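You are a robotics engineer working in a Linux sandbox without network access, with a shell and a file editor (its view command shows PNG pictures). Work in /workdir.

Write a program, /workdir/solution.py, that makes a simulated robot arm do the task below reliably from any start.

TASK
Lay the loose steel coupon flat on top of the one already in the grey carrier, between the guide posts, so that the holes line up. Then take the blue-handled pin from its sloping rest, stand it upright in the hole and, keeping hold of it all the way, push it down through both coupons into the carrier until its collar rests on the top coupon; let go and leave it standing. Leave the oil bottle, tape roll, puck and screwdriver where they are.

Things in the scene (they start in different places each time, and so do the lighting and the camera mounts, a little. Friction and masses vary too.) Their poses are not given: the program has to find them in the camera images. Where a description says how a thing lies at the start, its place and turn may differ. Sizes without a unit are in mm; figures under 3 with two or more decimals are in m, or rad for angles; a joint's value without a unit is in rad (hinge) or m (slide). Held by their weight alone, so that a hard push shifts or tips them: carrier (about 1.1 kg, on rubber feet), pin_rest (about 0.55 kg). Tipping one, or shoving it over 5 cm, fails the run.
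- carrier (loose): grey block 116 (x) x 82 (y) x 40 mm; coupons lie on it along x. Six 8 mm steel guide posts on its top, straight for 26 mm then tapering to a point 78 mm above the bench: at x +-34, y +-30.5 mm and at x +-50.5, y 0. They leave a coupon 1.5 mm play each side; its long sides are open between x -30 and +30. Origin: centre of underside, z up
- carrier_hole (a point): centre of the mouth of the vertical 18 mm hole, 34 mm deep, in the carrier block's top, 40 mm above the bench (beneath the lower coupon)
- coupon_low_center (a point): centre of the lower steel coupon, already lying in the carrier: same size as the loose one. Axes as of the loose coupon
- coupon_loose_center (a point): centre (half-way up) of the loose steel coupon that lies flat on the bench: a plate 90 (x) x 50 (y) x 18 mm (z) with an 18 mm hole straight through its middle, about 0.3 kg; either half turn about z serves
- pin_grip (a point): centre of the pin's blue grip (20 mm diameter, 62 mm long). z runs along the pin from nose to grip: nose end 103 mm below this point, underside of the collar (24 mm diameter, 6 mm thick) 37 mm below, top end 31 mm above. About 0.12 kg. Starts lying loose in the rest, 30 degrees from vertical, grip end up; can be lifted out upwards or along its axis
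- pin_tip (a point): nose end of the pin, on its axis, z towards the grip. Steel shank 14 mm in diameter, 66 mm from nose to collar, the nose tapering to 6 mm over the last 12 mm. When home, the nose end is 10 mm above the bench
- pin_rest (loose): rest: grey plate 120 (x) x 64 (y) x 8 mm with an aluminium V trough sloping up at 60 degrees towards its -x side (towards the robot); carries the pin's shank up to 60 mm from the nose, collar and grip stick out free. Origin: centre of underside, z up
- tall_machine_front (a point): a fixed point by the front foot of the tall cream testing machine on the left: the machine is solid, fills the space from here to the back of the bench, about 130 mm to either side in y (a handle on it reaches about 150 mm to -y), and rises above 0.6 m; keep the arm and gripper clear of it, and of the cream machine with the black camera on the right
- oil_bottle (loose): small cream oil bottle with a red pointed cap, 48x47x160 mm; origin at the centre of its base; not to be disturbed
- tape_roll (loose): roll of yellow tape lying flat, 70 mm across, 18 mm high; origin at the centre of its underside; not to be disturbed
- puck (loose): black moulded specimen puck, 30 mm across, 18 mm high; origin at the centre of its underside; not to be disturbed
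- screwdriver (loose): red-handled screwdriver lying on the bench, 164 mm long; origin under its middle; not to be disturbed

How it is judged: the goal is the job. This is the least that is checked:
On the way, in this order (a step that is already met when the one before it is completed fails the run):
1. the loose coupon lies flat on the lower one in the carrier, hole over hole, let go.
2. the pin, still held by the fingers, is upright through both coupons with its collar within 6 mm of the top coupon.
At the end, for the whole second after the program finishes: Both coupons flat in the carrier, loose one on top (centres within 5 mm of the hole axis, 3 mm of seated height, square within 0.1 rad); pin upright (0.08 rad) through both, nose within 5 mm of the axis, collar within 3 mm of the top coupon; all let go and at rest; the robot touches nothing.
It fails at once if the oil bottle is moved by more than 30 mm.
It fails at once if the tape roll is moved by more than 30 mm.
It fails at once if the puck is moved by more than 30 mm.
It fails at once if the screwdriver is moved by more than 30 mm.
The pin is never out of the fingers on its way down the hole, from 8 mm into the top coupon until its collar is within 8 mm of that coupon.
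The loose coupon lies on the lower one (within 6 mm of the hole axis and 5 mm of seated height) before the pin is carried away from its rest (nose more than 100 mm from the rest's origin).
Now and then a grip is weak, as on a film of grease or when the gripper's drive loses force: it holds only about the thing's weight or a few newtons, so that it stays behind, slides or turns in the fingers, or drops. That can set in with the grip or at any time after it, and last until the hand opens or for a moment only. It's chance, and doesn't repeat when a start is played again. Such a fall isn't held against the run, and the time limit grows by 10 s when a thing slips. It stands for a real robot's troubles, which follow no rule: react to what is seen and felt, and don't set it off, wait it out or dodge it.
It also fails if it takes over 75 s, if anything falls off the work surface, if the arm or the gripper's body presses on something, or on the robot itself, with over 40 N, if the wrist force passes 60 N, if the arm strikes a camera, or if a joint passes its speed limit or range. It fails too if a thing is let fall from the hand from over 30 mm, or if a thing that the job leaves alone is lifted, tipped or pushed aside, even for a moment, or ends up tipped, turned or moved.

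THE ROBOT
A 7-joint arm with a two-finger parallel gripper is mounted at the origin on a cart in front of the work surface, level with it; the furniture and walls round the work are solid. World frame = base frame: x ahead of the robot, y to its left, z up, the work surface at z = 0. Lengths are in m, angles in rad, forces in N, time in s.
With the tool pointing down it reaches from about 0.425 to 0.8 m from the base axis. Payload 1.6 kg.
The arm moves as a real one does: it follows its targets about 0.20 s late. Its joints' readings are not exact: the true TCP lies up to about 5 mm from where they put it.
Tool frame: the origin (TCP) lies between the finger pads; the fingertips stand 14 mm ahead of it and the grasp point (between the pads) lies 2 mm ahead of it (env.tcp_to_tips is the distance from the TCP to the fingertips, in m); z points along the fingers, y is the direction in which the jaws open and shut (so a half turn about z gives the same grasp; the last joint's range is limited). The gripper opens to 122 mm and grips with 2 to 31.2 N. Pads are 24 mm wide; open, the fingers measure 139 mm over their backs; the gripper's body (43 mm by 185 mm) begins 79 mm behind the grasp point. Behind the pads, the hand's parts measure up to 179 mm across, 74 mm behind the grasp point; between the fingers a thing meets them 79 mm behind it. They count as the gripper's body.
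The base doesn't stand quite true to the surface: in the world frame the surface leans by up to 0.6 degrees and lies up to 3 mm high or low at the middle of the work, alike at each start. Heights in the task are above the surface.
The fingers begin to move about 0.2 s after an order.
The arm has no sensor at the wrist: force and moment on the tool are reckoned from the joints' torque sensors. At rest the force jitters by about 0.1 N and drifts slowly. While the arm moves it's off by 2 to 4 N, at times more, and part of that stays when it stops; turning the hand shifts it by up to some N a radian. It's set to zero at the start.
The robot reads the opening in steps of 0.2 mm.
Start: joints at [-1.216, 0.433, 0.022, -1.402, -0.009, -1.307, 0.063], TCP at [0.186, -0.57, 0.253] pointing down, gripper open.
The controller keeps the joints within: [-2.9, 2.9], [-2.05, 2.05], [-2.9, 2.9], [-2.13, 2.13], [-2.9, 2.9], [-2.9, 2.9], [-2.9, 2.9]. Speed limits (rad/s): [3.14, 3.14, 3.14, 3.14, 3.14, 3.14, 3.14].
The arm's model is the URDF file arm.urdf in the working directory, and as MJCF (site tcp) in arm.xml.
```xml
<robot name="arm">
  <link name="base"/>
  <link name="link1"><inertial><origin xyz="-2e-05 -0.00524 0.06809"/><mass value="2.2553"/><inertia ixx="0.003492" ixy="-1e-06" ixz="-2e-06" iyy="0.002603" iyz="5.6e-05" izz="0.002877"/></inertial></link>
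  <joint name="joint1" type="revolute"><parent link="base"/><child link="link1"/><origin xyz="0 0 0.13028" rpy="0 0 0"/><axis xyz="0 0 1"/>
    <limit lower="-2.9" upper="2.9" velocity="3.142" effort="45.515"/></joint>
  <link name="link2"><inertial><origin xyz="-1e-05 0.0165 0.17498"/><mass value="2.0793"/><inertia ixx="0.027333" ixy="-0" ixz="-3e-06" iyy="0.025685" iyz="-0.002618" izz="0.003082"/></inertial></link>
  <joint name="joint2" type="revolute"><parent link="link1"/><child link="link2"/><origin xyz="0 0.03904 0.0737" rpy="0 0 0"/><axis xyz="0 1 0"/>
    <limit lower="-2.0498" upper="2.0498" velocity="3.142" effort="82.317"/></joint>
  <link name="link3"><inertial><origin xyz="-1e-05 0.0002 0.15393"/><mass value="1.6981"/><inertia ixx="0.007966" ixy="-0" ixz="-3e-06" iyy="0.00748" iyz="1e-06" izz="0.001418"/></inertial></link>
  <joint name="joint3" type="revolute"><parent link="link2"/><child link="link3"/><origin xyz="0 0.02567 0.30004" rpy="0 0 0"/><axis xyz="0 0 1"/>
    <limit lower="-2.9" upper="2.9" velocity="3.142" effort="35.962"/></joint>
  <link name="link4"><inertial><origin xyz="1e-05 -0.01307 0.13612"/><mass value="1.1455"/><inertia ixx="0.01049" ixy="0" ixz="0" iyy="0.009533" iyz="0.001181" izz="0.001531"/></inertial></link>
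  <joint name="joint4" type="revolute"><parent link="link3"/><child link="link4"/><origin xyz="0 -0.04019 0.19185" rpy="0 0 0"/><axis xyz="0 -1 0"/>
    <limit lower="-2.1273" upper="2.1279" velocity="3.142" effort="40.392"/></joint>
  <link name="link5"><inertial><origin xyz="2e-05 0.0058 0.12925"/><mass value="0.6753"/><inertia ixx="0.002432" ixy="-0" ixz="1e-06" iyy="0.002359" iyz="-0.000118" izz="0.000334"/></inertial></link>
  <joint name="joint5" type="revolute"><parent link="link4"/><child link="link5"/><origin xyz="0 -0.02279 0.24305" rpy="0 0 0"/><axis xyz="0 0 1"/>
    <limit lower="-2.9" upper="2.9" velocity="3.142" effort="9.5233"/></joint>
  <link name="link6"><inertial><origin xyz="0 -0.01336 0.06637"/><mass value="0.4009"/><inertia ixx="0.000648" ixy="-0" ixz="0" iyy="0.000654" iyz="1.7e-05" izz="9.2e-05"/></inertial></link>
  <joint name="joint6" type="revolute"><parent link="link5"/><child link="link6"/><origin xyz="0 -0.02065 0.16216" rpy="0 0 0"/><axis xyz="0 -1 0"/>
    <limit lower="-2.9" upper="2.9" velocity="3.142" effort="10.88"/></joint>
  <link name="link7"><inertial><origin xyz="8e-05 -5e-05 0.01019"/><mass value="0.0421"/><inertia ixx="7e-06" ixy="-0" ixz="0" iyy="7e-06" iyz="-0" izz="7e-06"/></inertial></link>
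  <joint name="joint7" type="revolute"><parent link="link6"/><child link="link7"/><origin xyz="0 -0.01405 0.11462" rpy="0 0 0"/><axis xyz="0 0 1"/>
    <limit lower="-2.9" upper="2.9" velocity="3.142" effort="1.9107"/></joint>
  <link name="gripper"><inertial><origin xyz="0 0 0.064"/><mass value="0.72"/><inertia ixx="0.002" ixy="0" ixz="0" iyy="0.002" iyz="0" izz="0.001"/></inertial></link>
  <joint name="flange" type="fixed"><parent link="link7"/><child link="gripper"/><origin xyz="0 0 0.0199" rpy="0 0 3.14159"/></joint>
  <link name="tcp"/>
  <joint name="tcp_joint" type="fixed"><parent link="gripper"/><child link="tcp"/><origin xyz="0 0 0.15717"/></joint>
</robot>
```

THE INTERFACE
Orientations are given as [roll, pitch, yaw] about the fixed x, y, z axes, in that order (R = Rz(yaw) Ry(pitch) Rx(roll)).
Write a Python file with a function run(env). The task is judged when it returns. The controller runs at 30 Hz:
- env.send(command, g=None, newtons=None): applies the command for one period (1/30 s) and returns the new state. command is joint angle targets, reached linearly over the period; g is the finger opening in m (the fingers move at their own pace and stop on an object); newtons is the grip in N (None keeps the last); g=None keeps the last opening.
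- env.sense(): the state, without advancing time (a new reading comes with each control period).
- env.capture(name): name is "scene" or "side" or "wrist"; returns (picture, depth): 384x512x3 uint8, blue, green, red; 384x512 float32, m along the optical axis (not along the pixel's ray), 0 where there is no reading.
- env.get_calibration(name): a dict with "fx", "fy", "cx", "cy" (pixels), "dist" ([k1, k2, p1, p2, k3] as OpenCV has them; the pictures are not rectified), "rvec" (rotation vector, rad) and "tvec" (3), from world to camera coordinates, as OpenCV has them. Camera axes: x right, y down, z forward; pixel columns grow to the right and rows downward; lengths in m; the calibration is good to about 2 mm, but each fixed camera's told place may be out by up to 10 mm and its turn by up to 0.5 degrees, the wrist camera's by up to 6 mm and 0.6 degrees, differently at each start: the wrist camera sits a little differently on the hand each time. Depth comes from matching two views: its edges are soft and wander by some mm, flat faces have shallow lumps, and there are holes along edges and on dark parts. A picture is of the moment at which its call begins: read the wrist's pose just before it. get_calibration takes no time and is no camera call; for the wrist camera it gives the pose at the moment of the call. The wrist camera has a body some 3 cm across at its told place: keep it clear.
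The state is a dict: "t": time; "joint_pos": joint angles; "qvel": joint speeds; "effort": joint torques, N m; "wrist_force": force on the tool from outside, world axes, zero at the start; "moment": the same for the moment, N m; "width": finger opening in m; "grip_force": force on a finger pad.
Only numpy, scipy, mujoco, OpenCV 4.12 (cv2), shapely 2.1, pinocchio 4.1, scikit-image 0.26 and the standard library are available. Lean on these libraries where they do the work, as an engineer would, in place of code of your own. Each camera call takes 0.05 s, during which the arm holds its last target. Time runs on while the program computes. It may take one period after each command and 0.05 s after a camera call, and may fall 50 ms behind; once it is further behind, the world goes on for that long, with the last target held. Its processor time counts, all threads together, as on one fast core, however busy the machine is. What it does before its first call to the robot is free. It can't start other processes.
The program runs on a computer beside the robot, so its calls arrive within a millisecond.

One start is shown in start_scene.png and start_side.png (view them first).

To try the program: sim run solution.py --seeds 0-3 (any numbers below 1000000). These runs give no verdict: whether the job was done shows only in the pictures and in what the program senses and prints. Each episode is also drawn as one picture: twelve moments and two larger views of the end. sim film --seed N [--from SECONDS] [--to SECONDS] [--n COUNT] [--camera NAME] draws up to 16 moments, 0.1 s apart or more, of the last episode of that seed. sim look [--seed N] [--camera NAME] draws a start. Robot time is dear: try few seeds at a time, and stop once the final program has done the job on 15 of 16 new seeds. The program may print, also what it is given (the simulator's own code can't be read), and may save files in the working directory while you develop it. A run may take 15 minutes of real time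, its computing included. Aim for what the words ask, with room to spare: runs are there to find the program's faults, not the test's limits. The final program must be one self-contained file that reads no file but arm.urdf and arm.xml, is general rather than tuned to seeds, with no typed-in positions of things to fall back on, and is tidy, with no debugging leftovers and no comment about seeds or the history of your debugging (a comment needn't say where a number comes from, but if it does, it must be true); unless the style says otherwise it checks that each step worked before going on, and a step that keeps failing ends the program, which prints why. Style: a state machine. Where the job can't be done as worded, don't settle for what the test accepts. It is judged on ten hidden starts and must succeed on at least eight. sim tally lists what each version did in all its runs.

View /workdir/start_scene.png

View /workdir/start_side.png

```bash
cd /workdir; ls -la; cat arm.xml; sim --help; sim run --help; sim look --help; sim film --help; nproc
```

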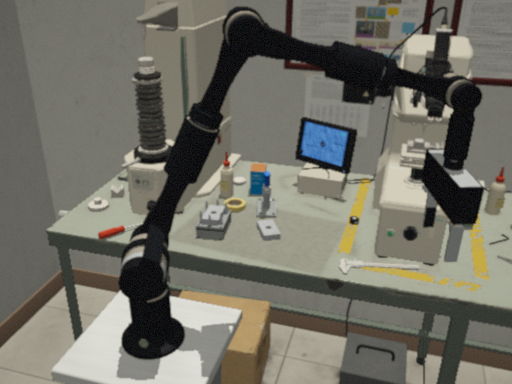

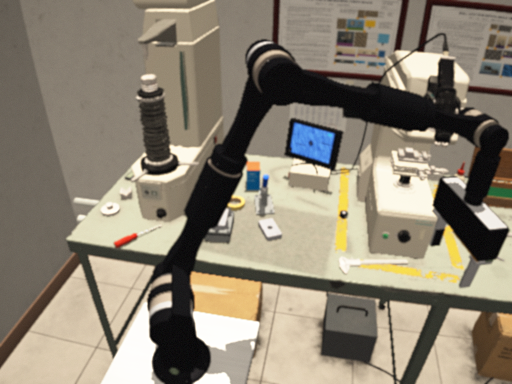

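```text
total 628
drwxr-xr-x  3 agent agent   4096 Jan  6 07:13 .
drwxr-xr-x 23 root  root    4096 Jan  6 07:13 ..
-rw-r--r--  1 agent agent   3451 Jan  1  1970 arm.urdf
-rw-r--r--  1 agent agent   2393 Jan  1  1970 arm.xml
drwxr-xr-x  2 agent agent   4096 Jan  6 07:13 pics
-rw-r--r--  1 agent agent 314585 Jan  1  1970 start_scene.png
-rw-r--r--  1 agent agent 305232 Jan  1  1970 start_side.png
<mujoco model="arm">
  <compiler angle="radian" eulerseq="XYZ"/>
  <worldbody>
    <body name="link1" pos="0 0 0.13028" euler="0 0 0">
      <joint name="joint1" axis="0 0 1" range="-2.9 2.9" armature="0.234"/>
      <inertial pos="-2e-05 -0.00524 0.06809" mass="2.2553" fullinertia="0.003492 0.002603 0.002877 -1e-06 -2e-06 5.6e-05"/>
      <body name="link2" pos="0 0.03904 0.0737" euler="0 0 0">
        <joint name="joint2" axis="0 1 0" range="-2.0498 2.0498" armature="0.406"/>
        <inertial pos="-1e-05 0.0165 0.17498" mass="2.0793" fullinertia="0.027333 0.025685 0.003082 -0 -3e-06 -0.002618"/>
        <body name="link3" pos="0 0.02567 0.30004" euler="0 0 0">
          <joint name="joint3" axis="0 0 1" range="-2.9 2.9" armature="0.0949"/>
          <inertial pos="-1e-05 0.0002 0.15393" mass="1.6981" fullinertia="0.007966 0.00748 0.001418 -0 -3e-06 1e-06"/>
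          <body name="link4" pos="0 -0.04019 0.19185" euler="0 0 0">
            <joint name="joint4" axis="0 -1 0" range="-2.1273 2.1279" armature="0.101"/>
            <inertial pos="1e-05 -0.01307 0.13612" mass="1.1455" fullinertia="0.01049 0.009533 0.001531 0 0 0.001181"/>
            <body name="link5" pos="0 -0.02279 0.24305" euler="0 0 0">
              <joint name="joint5" axis="0 0 1" range="-2.9 2.9" armature="0.0191"/>
              <inertial pos="2e-05 0.0058 0.12925" mass="0.6753" fullinertia="0.002432 0.002359 0.000334 -0 1e-06 -0.000118"/>
              <body name="link6" pos="0 -0.02065 0.16216" euler="0 0 0">
                <joint name="joint6" axis="0 -1 0" range="-2.9 2.9" armature="0.0193"/>
                <inertial pos="0 -0.01336 0.06637" mass="0.4009" fullinertia="0.000648 0.000654 9.2e-05 -0 0 1.7e-05"/>
                <body name="link7" pos="0 -0.01405 0.11462" euler="0 0 0">
                  <joint name="joint7" axis="0 0 1" range="-2.9 2.9" armature="0.00217"/>
                  <inertial pos="8e-05 -5e-05 0.01019" mass="0.0421" fullinertia="7e-06 7e-06 7e-06 -0 0 -0"/>
                  <body name="gripper" pos="0 0 0.0199" euler="0 0 3.14159">
                    <inertial pos="0 0 0.064" mass="0.72" diaginertia="0.002 0.002 0.001"/>
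                    <site name="tcp" pos="0 0 0.15717"/>
                  </body>
                </body>
              </body>
            </body>
          </body>
        </body>
      </body>
    </body>
  </worldbody>
</mujoco>usage: sim [-h] {run,look,film,tally} ...

positional arguments:
  {run,look,film,tally}

options:
  -h, --help            show this help message and exit
usage: sim run [-h] [--seeds SEEDS] [--film] program

positional arguments:
  program

options:
  -h, --help     show this help message and exit
  --seeds SEEDS
  --film
usage: sim look [-h] [--seed SEED] [--camera CAMERA]

options:
  -h, --help       show this help message and exit
  --seed SEED
  --camera CAMERA
usage: sim film [-h] [--seed SEED] [--from START] [--to STOP] [--n N]
                [--camera CAMERA]

options:
  -h, --help       show this help message and exit
  --seed SEED
  --from START
  --to STOP
  --n N
  --camera CAMERA
4
```

```bash
cd /workdir; for s in 1 2 3 4 5 6; do sim look --seed $s; done; sim look --seed 1 --camera wrist; ls pics; sim tally; which python python3; python3 -c "import cv2,mujoco,matplotlib;print(mujoco.__version__)"
```

```bash
cd /workdir; mkdir -p d; cat > probe0.py <<'E'
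import numpy as np, pickle, time
def run(env):
    s=env.sense(); print(s, env.tcp_to_tips, [a for a in dir(env) if not a.startswith('_')])
    out={}
    for n in ('scene','side','wrist'):
        c=env.get_calibration(n); print(n,c)
        out[n]=(env.capture(n),c)
    out['s']=s
    pickle.dump(out,open('d/p0_%d.pkl'%int(time.time()*10),'wb'))
E
sim run probe0.py --seeds 0-0; ls d pics
```

```text
picture: /workdir/pics/look_1.png
picture: /workdir/pics/look_2.png
picture: /workdir/pics/look_3.png
picture: /workdir/pics/look_4.png
picture: /workdir/pics/look_5.png
picture: /workdir/pics/look_6.png
picture: /workdir/pics/look_7.png
look_1.png
look_2.png
look_3.png
look_4.png
look_5.png
look_6.png
look_7.png
no runs yet
/bin/python
/bin/python3
Traceback (most recent call last):
  File "<string>", line 1, in <module>
    import cv2,mujoco,matplotlib;print(mujoco.__version__)
    ^^^^^^^^^^^^^^^^^^^^^^^^^^^^
ModuleNotFoundError: No module named 'matplotlib'
```

```text
seed 0: ran (1.45 s)
  peaks (forces smoothed over 0.04 s; joint_speed as a share of its limit): {'wrist_N': 0.01, 'joint_speed': 0.0}
  printed:
    {'t': 0.0, 'joint_pos': array([-1.21911113,  0.43311763,  0.02576379, -1.40205764, -0.00387793,
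           -1.30509125,  0.06512546]), 'qvel': array([-0.00315331, -0.00339147, -0.00312596,  0.00073809, -0.00021009,
            0.00658318,  0.0020541 ]), 'effort': array([ 5.00750861e-02, -2.58368339e+01, -1.00932065e+00,  1.07602625e+01,
           -3.80146351e-01,  1.47391710e-02,  8.30696746e-03]), 'wrist_force': array([0., 0., 0.]), 'moment': array([-0.00226031, -0.00146205, -0.00339986]), 'grip_force': 0.0, 'width': 0.121923} 0.014 ['PlanningError', 'capture', 'get_calibration', 'send', 'sense', 'tcp_to_tips']
    scene {'fx': 521.3645812043402, 'fy': 521.3645812043402, 'cx': 249.86172167797773, 'cy': 195.37279794807708, 'dist': array([0.01877, 0.     , 0.     , 0.     , 0.     ]), 'rvec': array([ 1.68141112, -1.29000673,  0.75417956]), 'tvec': array([-0.21799735,  0.32477071,  1.16672138])}
    side {'fx': 397.44778620095303, 'fy': 397.44778620095303, 'cx': 249.7632631876701, 'cy': 191.9968837240173, 'dist': array([-0.11086974,  0.        ,  0.        ,  0.        ,  0.        ]), 'rvec': array([ 1.72895466, -1.45386436,  0.75040563]), 'tvec': array([-0.15982766,  0.38367868,  0.91221156])}
    wrist {'fx': 312.56503535211283, 'fy': 312.56503535211283, 'cx': 257.41301421671693, 'cy': 188.9798854191, 'dist': array([-0.06475936,  0.        ,  0.        ,  0.        ,  0.        ]), 'rvec': array([-0.47842053,  3.04948129,  0.38357627]), 'tvec': array([0.01593632, 0.55086604, 0.54104925])}
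1 run
d:
p0_17992196219.pkl

pics:
look_1.png
look_2.png
look_3.png
look_4.png
look_5.png
look_6.png
look_7.png
```

```bash
cd /workdir; cat > m.py <<'E'
import cv2,numpy as np,pickle,glob,mujoco
ims=[cv2.imread(f'pics/look_{i}.png') for i in range(1,8)]
print([i.shape for i in ims])
cv2.imwrite('d/m.png',np.vstack([np.hstack(ims[0:3]),np.hstack(ims[3:6])]))
o=pickle.load(open(glob.glob('d/p0*')[0],'rb'))
m=mujoco.MjModel.from_xml_path('arm.xml');d=mujoco.MjData(m)
d.qpos[:]=o['s']['joint_pos'];mujoco.mj_kinematics(m,d)
Rt=d.site_xmat[0].reshape(3,3);pt=d.site_xpos[0];print(Rt,pt)
np.set_printoptions(precision=4,suppress=True)
rows=[]
for n in('scene','side','wrist'):
    (im,dp),c=o[n];R=cv2.Rodrigues(c['rvec'])[0];p=-R.T@c['tvec'];print(n,p,R[2])
    if n=='wrist':print(Rt.T@(p-pt),Rt.T@R.T)
    v=cv2.applyColorMap(np.clip(dp/(2.2 if n!='wrist' else 1)*255,0,255).astype('u1'),cv2.COLORMAP_TURBO);v[dp==0]=0
    rows.append(np.vstack([im,v]))
cv2.imwrite('d/m2.png',np.hstack(rows))
E
python m.py
```

View /workdir/d/m.png

View /workdir/d/m2.png

```text
[(384, 512, 3), (384, 512, 3), (384, 512, 3), (384, 512, 3), (384, 512, 3), (384, 512, 3), (384, 512, 3)]
[[ 3.05965220e-01 -9.52016129e-01  7.11154182e-03]
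 [-9.52042167e-01 -3.05964350e-01  1.23674622e-03]
 [ 9.98475915e-04 -7.14888901e-03 -9.99973948e-01]] [ 0.18742446 -0.57050794  0.25201136]
scene [-0.7935 -0.4927  0.8012] [ 0.8543  0.2689 -0.4448]
side [-0.5048 -0.2802  0.8195] [ 0.8161  0.1691 -0.5527]
wrist [ 0.2162 -0.6314  0.3887] [-0.0684  0.237  -0.9691]
[ 0.0669 -0.0097 -0.1365] [[-0.0007 -0.9689 -0.2475]
 [ 1.     -0.0006 -0.0005]
 [ 0.0003 -0.2475  0.9689]]
```

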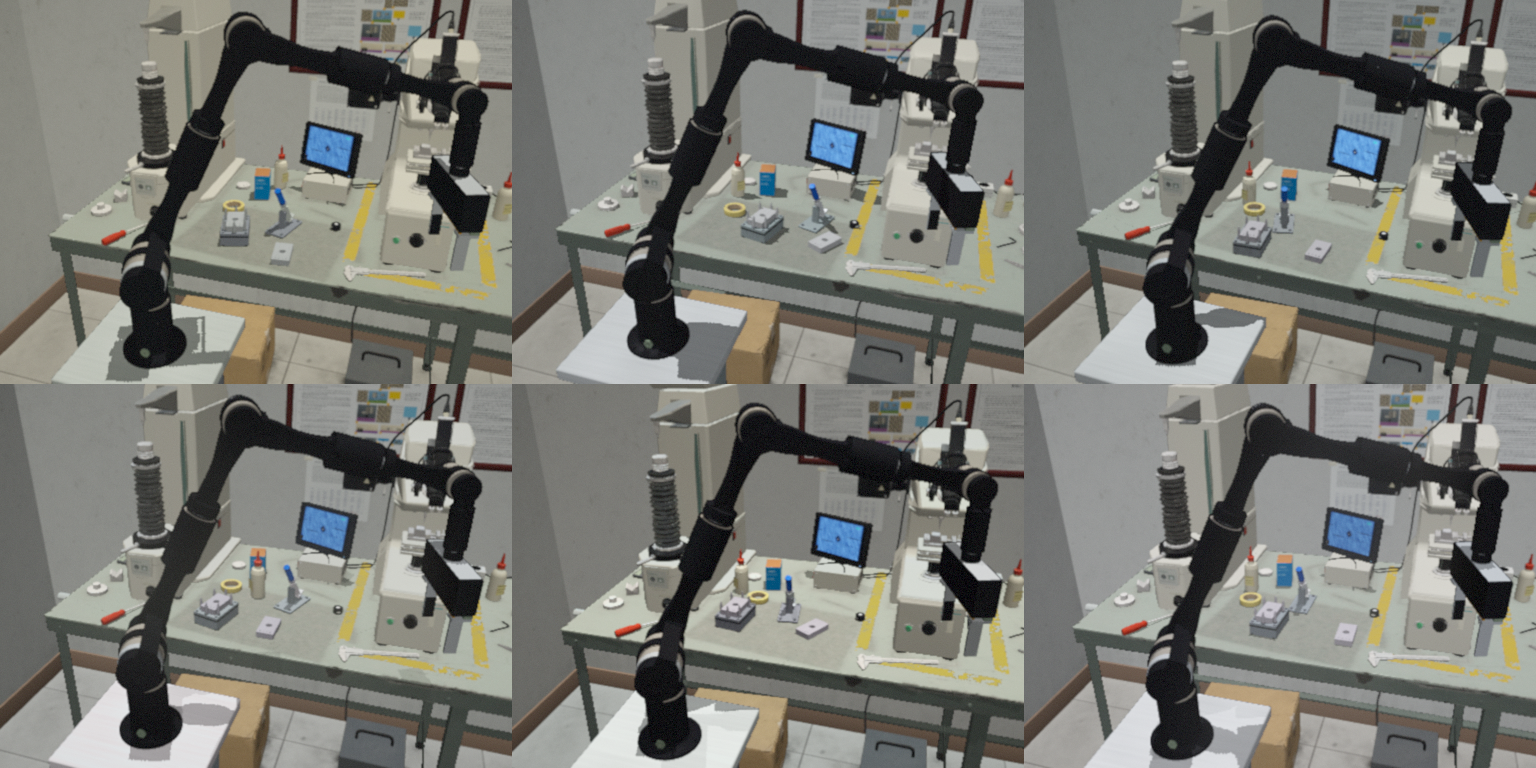

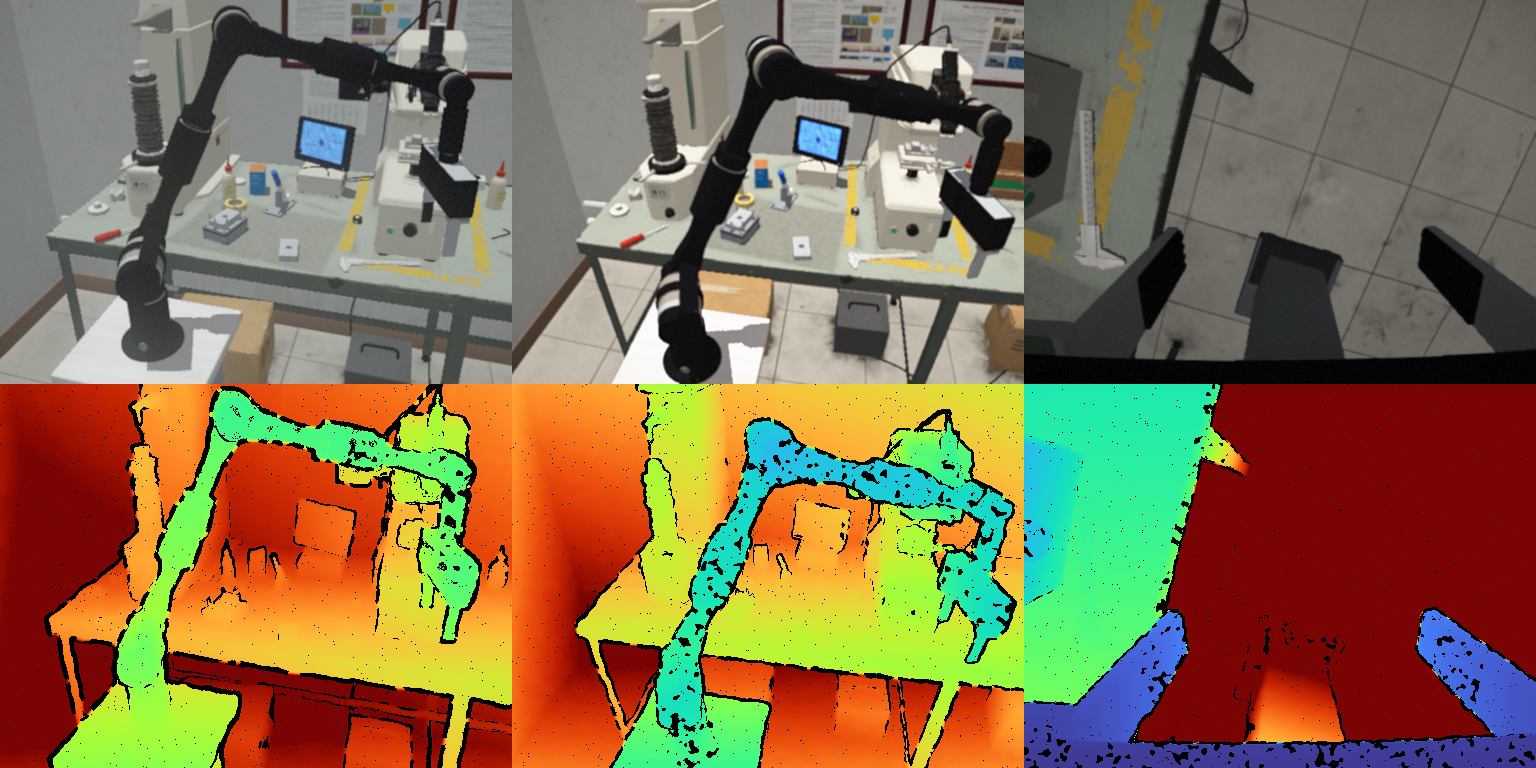

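```bash
cd /workdir; cat > util.py <<'E'
import cv2,numpy as np,pickle,glob
np.set_printoptions(precision=4,suppress=True,linewidth=160)
def cloud(dp,c):
    K=np.array([[c['fx'],0,c['cx']],[0,c['fy'],c['cy']],[0,0,1]])
    u,v=np.meshgrid(np.arange(512.),np.arange(384.))
    n=cv2.undistortPoints(np.stack([u,v],-1).reshape(-1,1,2),K,c['dist']).reshape(384,512,2)
    P=np.concatenate([n,np.ones((384,512,1))],-1)*dp[...,None]
    R=cv2.Rodrigues(c['rvec'])[0]
    return (P-c['tvec'])@R
E
cat > m.py <<'E'
from util import *
o=pickle.load(open(glob.glob('d/p0*')[0],'rb'))
S=0.004
C=np.zeros((300,400,3),'u1');H=np.full((300,400),-1.)
for n in('scene','side'):
    (im,dp),c=o[n];P=cloud(dp,c)[dp>0];col=im[dp>0]
    i=((1.2-P[:,0])/S).astype(int);j=((0.7-P[:,1])/S).astype(int)
    ok=(i>=0)&(i<300)&(j>=0)&(j<400)&(P[:,2]>-.05)&(P[:,2]<.8)
    for k in np.where(ok)[0]:
        if P[k,2]>H[i[k],j[k]]:H[i[k],j[k]]=P[k,2];C[i[k],j[k]]=col[k]
V=cv2.applyColorMap(np.clip(H/.5*255+10,0,255).astype('u1'),cv2.COLORMAP_TURBO);V[H<-.5]=0
out=[]
for a in(C,V):
    a=cv2.resize(a,None,fx=2.5,fy=2.5,interpolation=0)
    for x in np.arange(0,1.2,.1):y=int((1.2-x)/S*2.5);cv2.line(a,(0,y),(1000,y),(90,90,90));cv2.putText(a,'%.1f'%x,(0,y),0,.4,(255,255,255))
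    for x in np.arange(-.8,.7,.1):y=int((.7-x)/S*2.5);cv2.line(a,(y,0),(y,750),(90,90,90));cv2.putText(a,'%.1f'%x,(y,10),0,.4,(255,255,255))
    out.append(a)
cv2.imwrite('d/m.png',np.vstack(out))
E
python m.py
```

View /workdir/d/m.png

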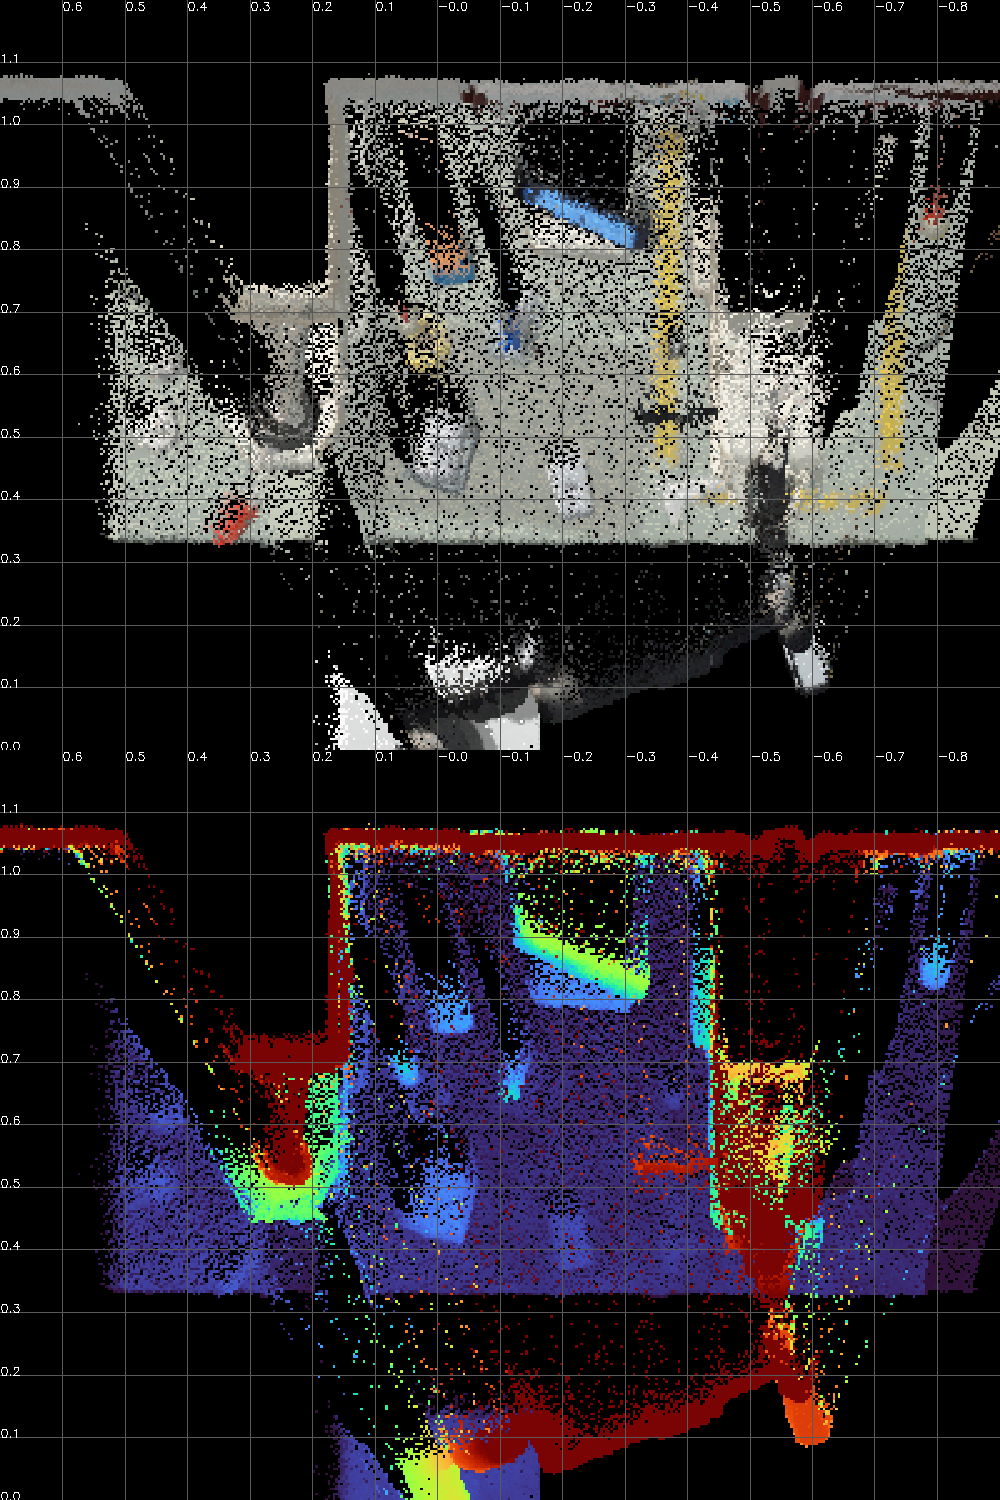

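```bash
cd /workdir; cat > m.py <<'E'
from util import *
o=pickle.load(open(glob.glob('d/p0*')[0],'rb'))
for n in('scene','side'):
    (im,dp),c=o[n];P=cloud(dp,c)[dp>0]
    for name,k in (('over',(P[:,0]>.45)&(P[:,0]<.65)&(P[:,1]>-.41)&(P[:,1]<-.2)&(P[:,2]>.1)),
      ('right',(P[:,0]>.33)&(P[:,0]<.7)&(P[:,1]>-.48)&(P[:,1]<-.39)&(P[:,2]>.05)&(P[:,2]<.3)),
      ('left',(P[:,0]>.4)&(P[:,0]<.7)&(P[:,1]>.1)&(P[:,1]<.4)&(P[:,2]>.05)&(P[:,2]<.2)),
      ('left2',(P[:,0]>.4)&(P[:,0]<.65)&(P[:,1]>.1)&(P[:,1]<.4)&(P[:,2]>.2)),
      ('left3',(P[:,0]>.65)&(P[:,0]<.95)&(P[:,1]>.08)&(P[:,1]<.4)&(P[:,2]>.2)),
      ('monitor',(P[:,0]>.75)&(P[:,0]<.95)&(P[:,1]>-.35)&(P[:,1]<-.1)&(P[:,2]>.1))):
        if k.sum():print(n,name,k.sum(),'\n',np.percentile(P[k],[1,5,50,95,99],axis=0).T)
cv2.imwrite('d/m.png',cv2.resize(cv2.imread('start_scene.png'),None,fx=3,fy=3,interpolation=cv2.INTER_CUBIC))
E
python m.py
```

View /workdir/d/m.png

```text
scene over 470 
 [[ 0.4815  0.5194  0.5318  0.5747  0.6463]
 [-0.4084 -0.4023 -0.3622 -0.3245 -0.2352]
 [ 0.4004  0.4116  0.4375  0.4637  0.5397]]
scene right 1177 
 [[ 0.4298  0.4324  0.5004  0.69    0.6956]
 [-0.4797 -0.4786 -0.4668 -0.4528 -0.4492]
 [ 0.0527  0.0693  0.1878  0.272   0.2931]]
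scene left 1443 
 [[0.434  0.4513 0.4604 0.6443 0.6915]
 [0.1392 0.1474 0.234  0.2984 0.3337]
 [0.0512 0.0559 0.1288 0.1968 0.199 ]]
scene left2 2739 
 [[0.4616 0.4859 0.5223 0.6173 0.6445]
 [0.194  0.2058 0.2251 0.2694 0.2929]
 [0.2014 0.2079 0.3502 0.6032 0.6127]]
scene left3 6231 
 [[0.6609 0.6861 0.7044 0.8482 0.9301]
 [0.1402 0.1463 0.1974 0.2847 0.3082]
 [0.2276 0.2899 0.4977 0.6231 0.636 ]]
scene monitor 2397 
 [[ 0.8045  0.8109  0.8505  0.9036  0.9298]
 [-0.3347 -0.3277 -0.2437 -0.1501 -0.1353]
 [ 0.1015  0.108   0.1744  0.2324  0.383 ]]
side over 69 
 [[ 0.4604  0.4924  0.5339  0.599   0.6373]
 [-0.405  -0.3796 -0.3247 -0.2198 -0.2063]
 [ 0.3844  0.3891  0.4147  0.5279  0.5435]]
side right 1999 
 [[ 0.4366  0.4392  0.5566  0.6952  0.6981]
 [-0.4797 -0.4782 -0.4557 -0.4376 -0.4352]
 [ 0.053   0.0647  0.1727  0.2669  0.2928]]
side left 2844 
 [[0.4481 0.4538 0.484  0.6874 0.6988]
 [0.1519 0.1623 0.2117 0.3011 0.331 ]
 [0.0532 0.0661 0.1591 0.1918 0.1981]]
side left2 2562 
 [[0.4893 0.505  0.5249 0.6164 0.6433]
 [0.2005 0.2152 0.2379 0.2764 0.2958]
 [0.2019 0.2062 0.3527 0.5918 0.6006]]
side left3 8096 
 [[0.6664 0.6886 0.7078 0.906  0.9401]
 [0.1593 0.161  0.1943 0.2989 0.3251]
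 [0.2063 0.2343 0.4672 0.6509 0.6689]]
side monitor 1732 
 [[ 0.8124  0.8223  0.862   0.9079  0.9323]
 [-0.3282 -0.3188 -0.2305 -0.1386 -0.1277]
 [ 0.1015  0.1065  0.1646  0.2159  0.2214]]
```

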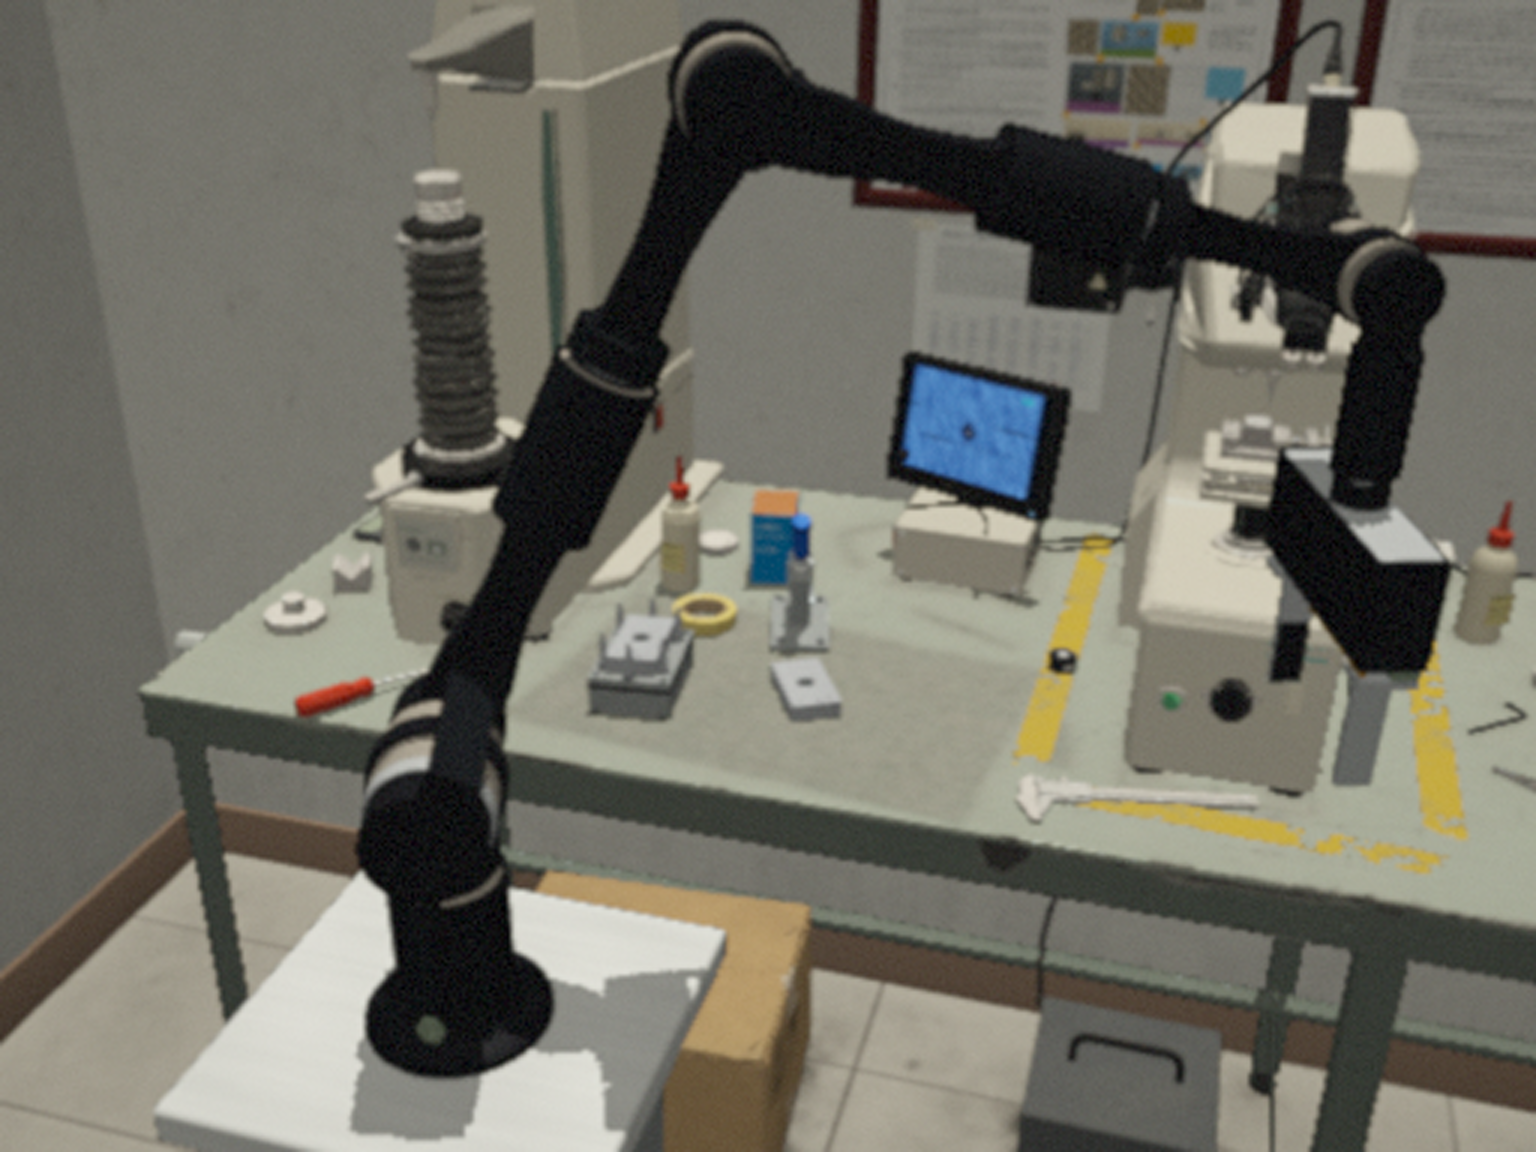

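```bash
cd /workdir; cat > base.py <<'E'
import numpy as np, mujoco, cv2, pickle, time
from scipy.spatial.transform import Rotation as Rot
DT=1/30
M=mujoco.MjModel.from_xml_path('arm.xml');D=mujoco.MjData(M)
def fk(q):
    D.qpos[:]=q;mujoco.mj_kinematics(M,D)
    return D.site_xpos[0].copy(),D.site_xmat[0].reshape(3,3).copy()
def ik(p,R,q):
    q=q.copy();J=np.zeros((6,7))
    for i in range(30):
        pc,Rc=fk(q);mujoco.mj_comPos(M,D);mujoco.mj_jacSite(M,D,J[:3],J[3:],0)
        e=np.r_[p-pc,cv2.Rodrigues(R@Rc.T)[0].ravel()]
        dq=np.linalg.solve(np.vstack([J,np.eye(7)[2]]),np.r_[e,-q[2]])
        q+=dq*min(1,.3/max(1e-9,abs(dq).max()))
        if abs(dq).max()<1e-6:break
    return q
def down(yaw,tilt=0):
    return Rot.from_euler('z',yaw).as_matrix()@Rot.from_euler('y',-tilt).as_matrix()@np.diag([1.,-1,-1])
class A:
    def __init__(s,env):s.env=env;s.s=env.sense();s.q=s.s['joint_pos'].copy();s.log=[];s.shots=[]
    def step(s,q,g=None,n=None):s.q=q;s.s=s.env.send(q,g,n);s.log.append((q,s.s))
    def wait(s,T,g=None,n=None):
        for i in range(int(T*30)):s.step(s.q,g,n)
    def joint(s,q,T):
        q0=s.q.copy()
        for u in np.linspace(0,1,int(T*30)+1)[1:]:s.step(q0+(q-q0)*u**3*(10-15*u+6*u*u))
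    def line(s,p,R,T):
        p0,R0=fk(s.q);w=cv2.Rodrigues(R@R0.T)[0]
        for u in np.linspace(0,1,int(T*30)+1)[1:]:
            u=u**3*(10-15*u+6*u*u);s.step(ik(p0+(np.array(p)-p0)*u,cv2.Rodrigues(w*u)[0]@R0,s.q))
    def shot(s,n='wrist'):
        st=s.env.sense();c=s.env.get_calibration(n);s.shots.append((n,st,c,s.env.capture(n),s.q))
E
cat base.py > probe1.py; cat >> probe1.py <<'E'
def run(env):
    a=A(env)
    a.line([.2,-.38,.27],down(-1.0),1.0)
    a.joint(ik(np.array([.45,-.1,.25]),down(0,.25),a.q),1.5)
    a.line([.52,-.1,.25],down(0,.25),.7);a.wait(.6);a.shot();a.shot()
    for p,R in (([.42,-.215,.12],down(0.2)),([.42,-.215,.05],down(0.2)),([.46,-.1,.16],down(0)),([.48,0,.16],down(-.3)),([.48,0,.11],down(-.3)),([.48,0,.16],down(.7)),([.58,-.11,.23],down(-.1,.52)),([.60,-.115,.18],down(-.1,.52)),([.62,-.12,.22],down(-.1,0))):
        a.line(p,R,1.2);a.wait(.6);a.shot()
    for g in (.08,.05,.02,0):
        a.wait(1.2,g,20);a.shot()
    pickle.dump((a.log,a.shots),open('d/p1.pkl','wb'))
E
sim run probe1.py --seeds 0-0
cat > m.py <<'E'
from util import *
from base import *
log,shots=pickle.load(open('d/p1.pkl','rb'))
for n,st,c,(im,dp),q in shots:
    pt,Rt=fk(st['joint_pos']);R=cv2.Rodrigues(c['rvec'])[0];p=-R.T@c['tvec']
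    print(Rt.T@(p-pt),cv2.Rodrigues(Rt.T@R.T)[0].ravel(),(pt-fk(q)[0])*1e3,st['wrist_force'],st['width'],st['grip_force'])
ims=[s[3][0] for s in shots]
cv2.imwrite('d/m.png',np.vstack([np.hstack(ims[i:i+3]) for i in range(0,15,3)]))
E
python m.py
```

View /workdir/d/m.png

```text
seed 0: ran (26.85 s)
  peaks (forces smoothed over 0.04 s; joint_speed as a share of its limit): {'wrist_N': 1.57, 'joint_speed': 0.47}
seed 0 drawn, picture: /workdir/pics/film_2_0.png
1 run
[ 0.0669 -0.0097 -0.1364] [-0.1962 -0.1968  1.5624] [-0.0996  0.1047  0.051 ] [-8.7631 -2.2086 -2.1874] 0.121923 0.0
[ 0.0669 -0.0097 -0.1364] [-0.1962 -0.1968  1.5624] [-0.0629  0.1132  0.0318] [-8.8182 -2.3068 -2.0618] 0.121923 0.0
[ 0.0669 -0.0097 -0.1364] [-0.1962 -0.1968  1.5625] [0.6577 0.912  0.1671] [-6.558  -3.9033 -1.0266] 0.121923 0.0
[ 0.0669 -0.0097 -0.1364] [-0.1962 -0.1968  1.5624] [-0.0079 -0.1578  0.0884] [-6.8137 -3.3062  0.1395] 0.121923 0.0
[ 0.0669 -0.0097 -0.1364] [-0.1962 -0.1968  1.5625] [-0.3936 -0.6284 -0.2246] [-7.5278 -3.3359 -1.2149] 0.121923 0.0
[ 0.0669 -0.0097 -0.1364] [-0.1962 -0.1968  1.5625] [-0.078   0.2084  0.0001] [-6.5312 -1.7924 -0.5936] 0.121923 0.0
[ 0.0669 -0.0097 -0.1364] [-0.1962 -0.1968  1.5625] [0.0343 0.0548 0.0563] [-4.227  -0.8131  0.605 ] 0.121923 0.0
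[ 0.0669 -0.0097 -0.1364] [-0.1962 -0.1968  1.5624] [-0.2412  0.0129 -0.4011] [-7.2309 -6.5573 -2.2218] 0.121923 0.0
[ 0.0669 -0.0097 -0.1364] [-0.1962 -0.1968  1.5624] [-0.0437  0.1566  0.5128] [-5.9032 -2.0384 -3.6337] 0.121923 0.0
[ 0.0669 -0.0097 -0.1364] [-0.1962 -0.1968  1.5624] [0.0383 0.0681 0.0923] [-5.3126 -2.508  -1.8695] 0.121923 0.0
[ 0.0669 -0.0097 -0.1364] [-0.1962 -0.1968  1.5624] [-0.0265  0.2994 -0.1168] [-5.8627 -3.1186 -1.7746] 0.121923 0.0
[ 0.0669 -0.0097 -0.1364] [-0.1962 -0.1968  1.5625] [ 0.0944  0.3928 -0.0374] [-5.8287 -2.4436 -1.7607] 0.080028 0.0
[ 0.0669 -0.0097 -0.1364] [-0.1962 -0.1968  1.5624] [ 0.102   0.3886 -0.0274] [-5.724  -2.5248 -1.5084] 0.049932000000000004 0.0
[ 0.0669 -0.0097 -0.1364] [-0.1962 -0.1968  1.5625] [ 0.1002  0.3909 -0.019 ] [-5.6518 -2.5898 -1.6311] 0.020007 0.0
[ 0.0669 -0.0097 -0.1364] [-0.1962 -0.1968  1.5624] [ 0.0985  0.3906 -0.0245] [-5.9186 -2.433  -1.6251] 0.000513 0.0
```

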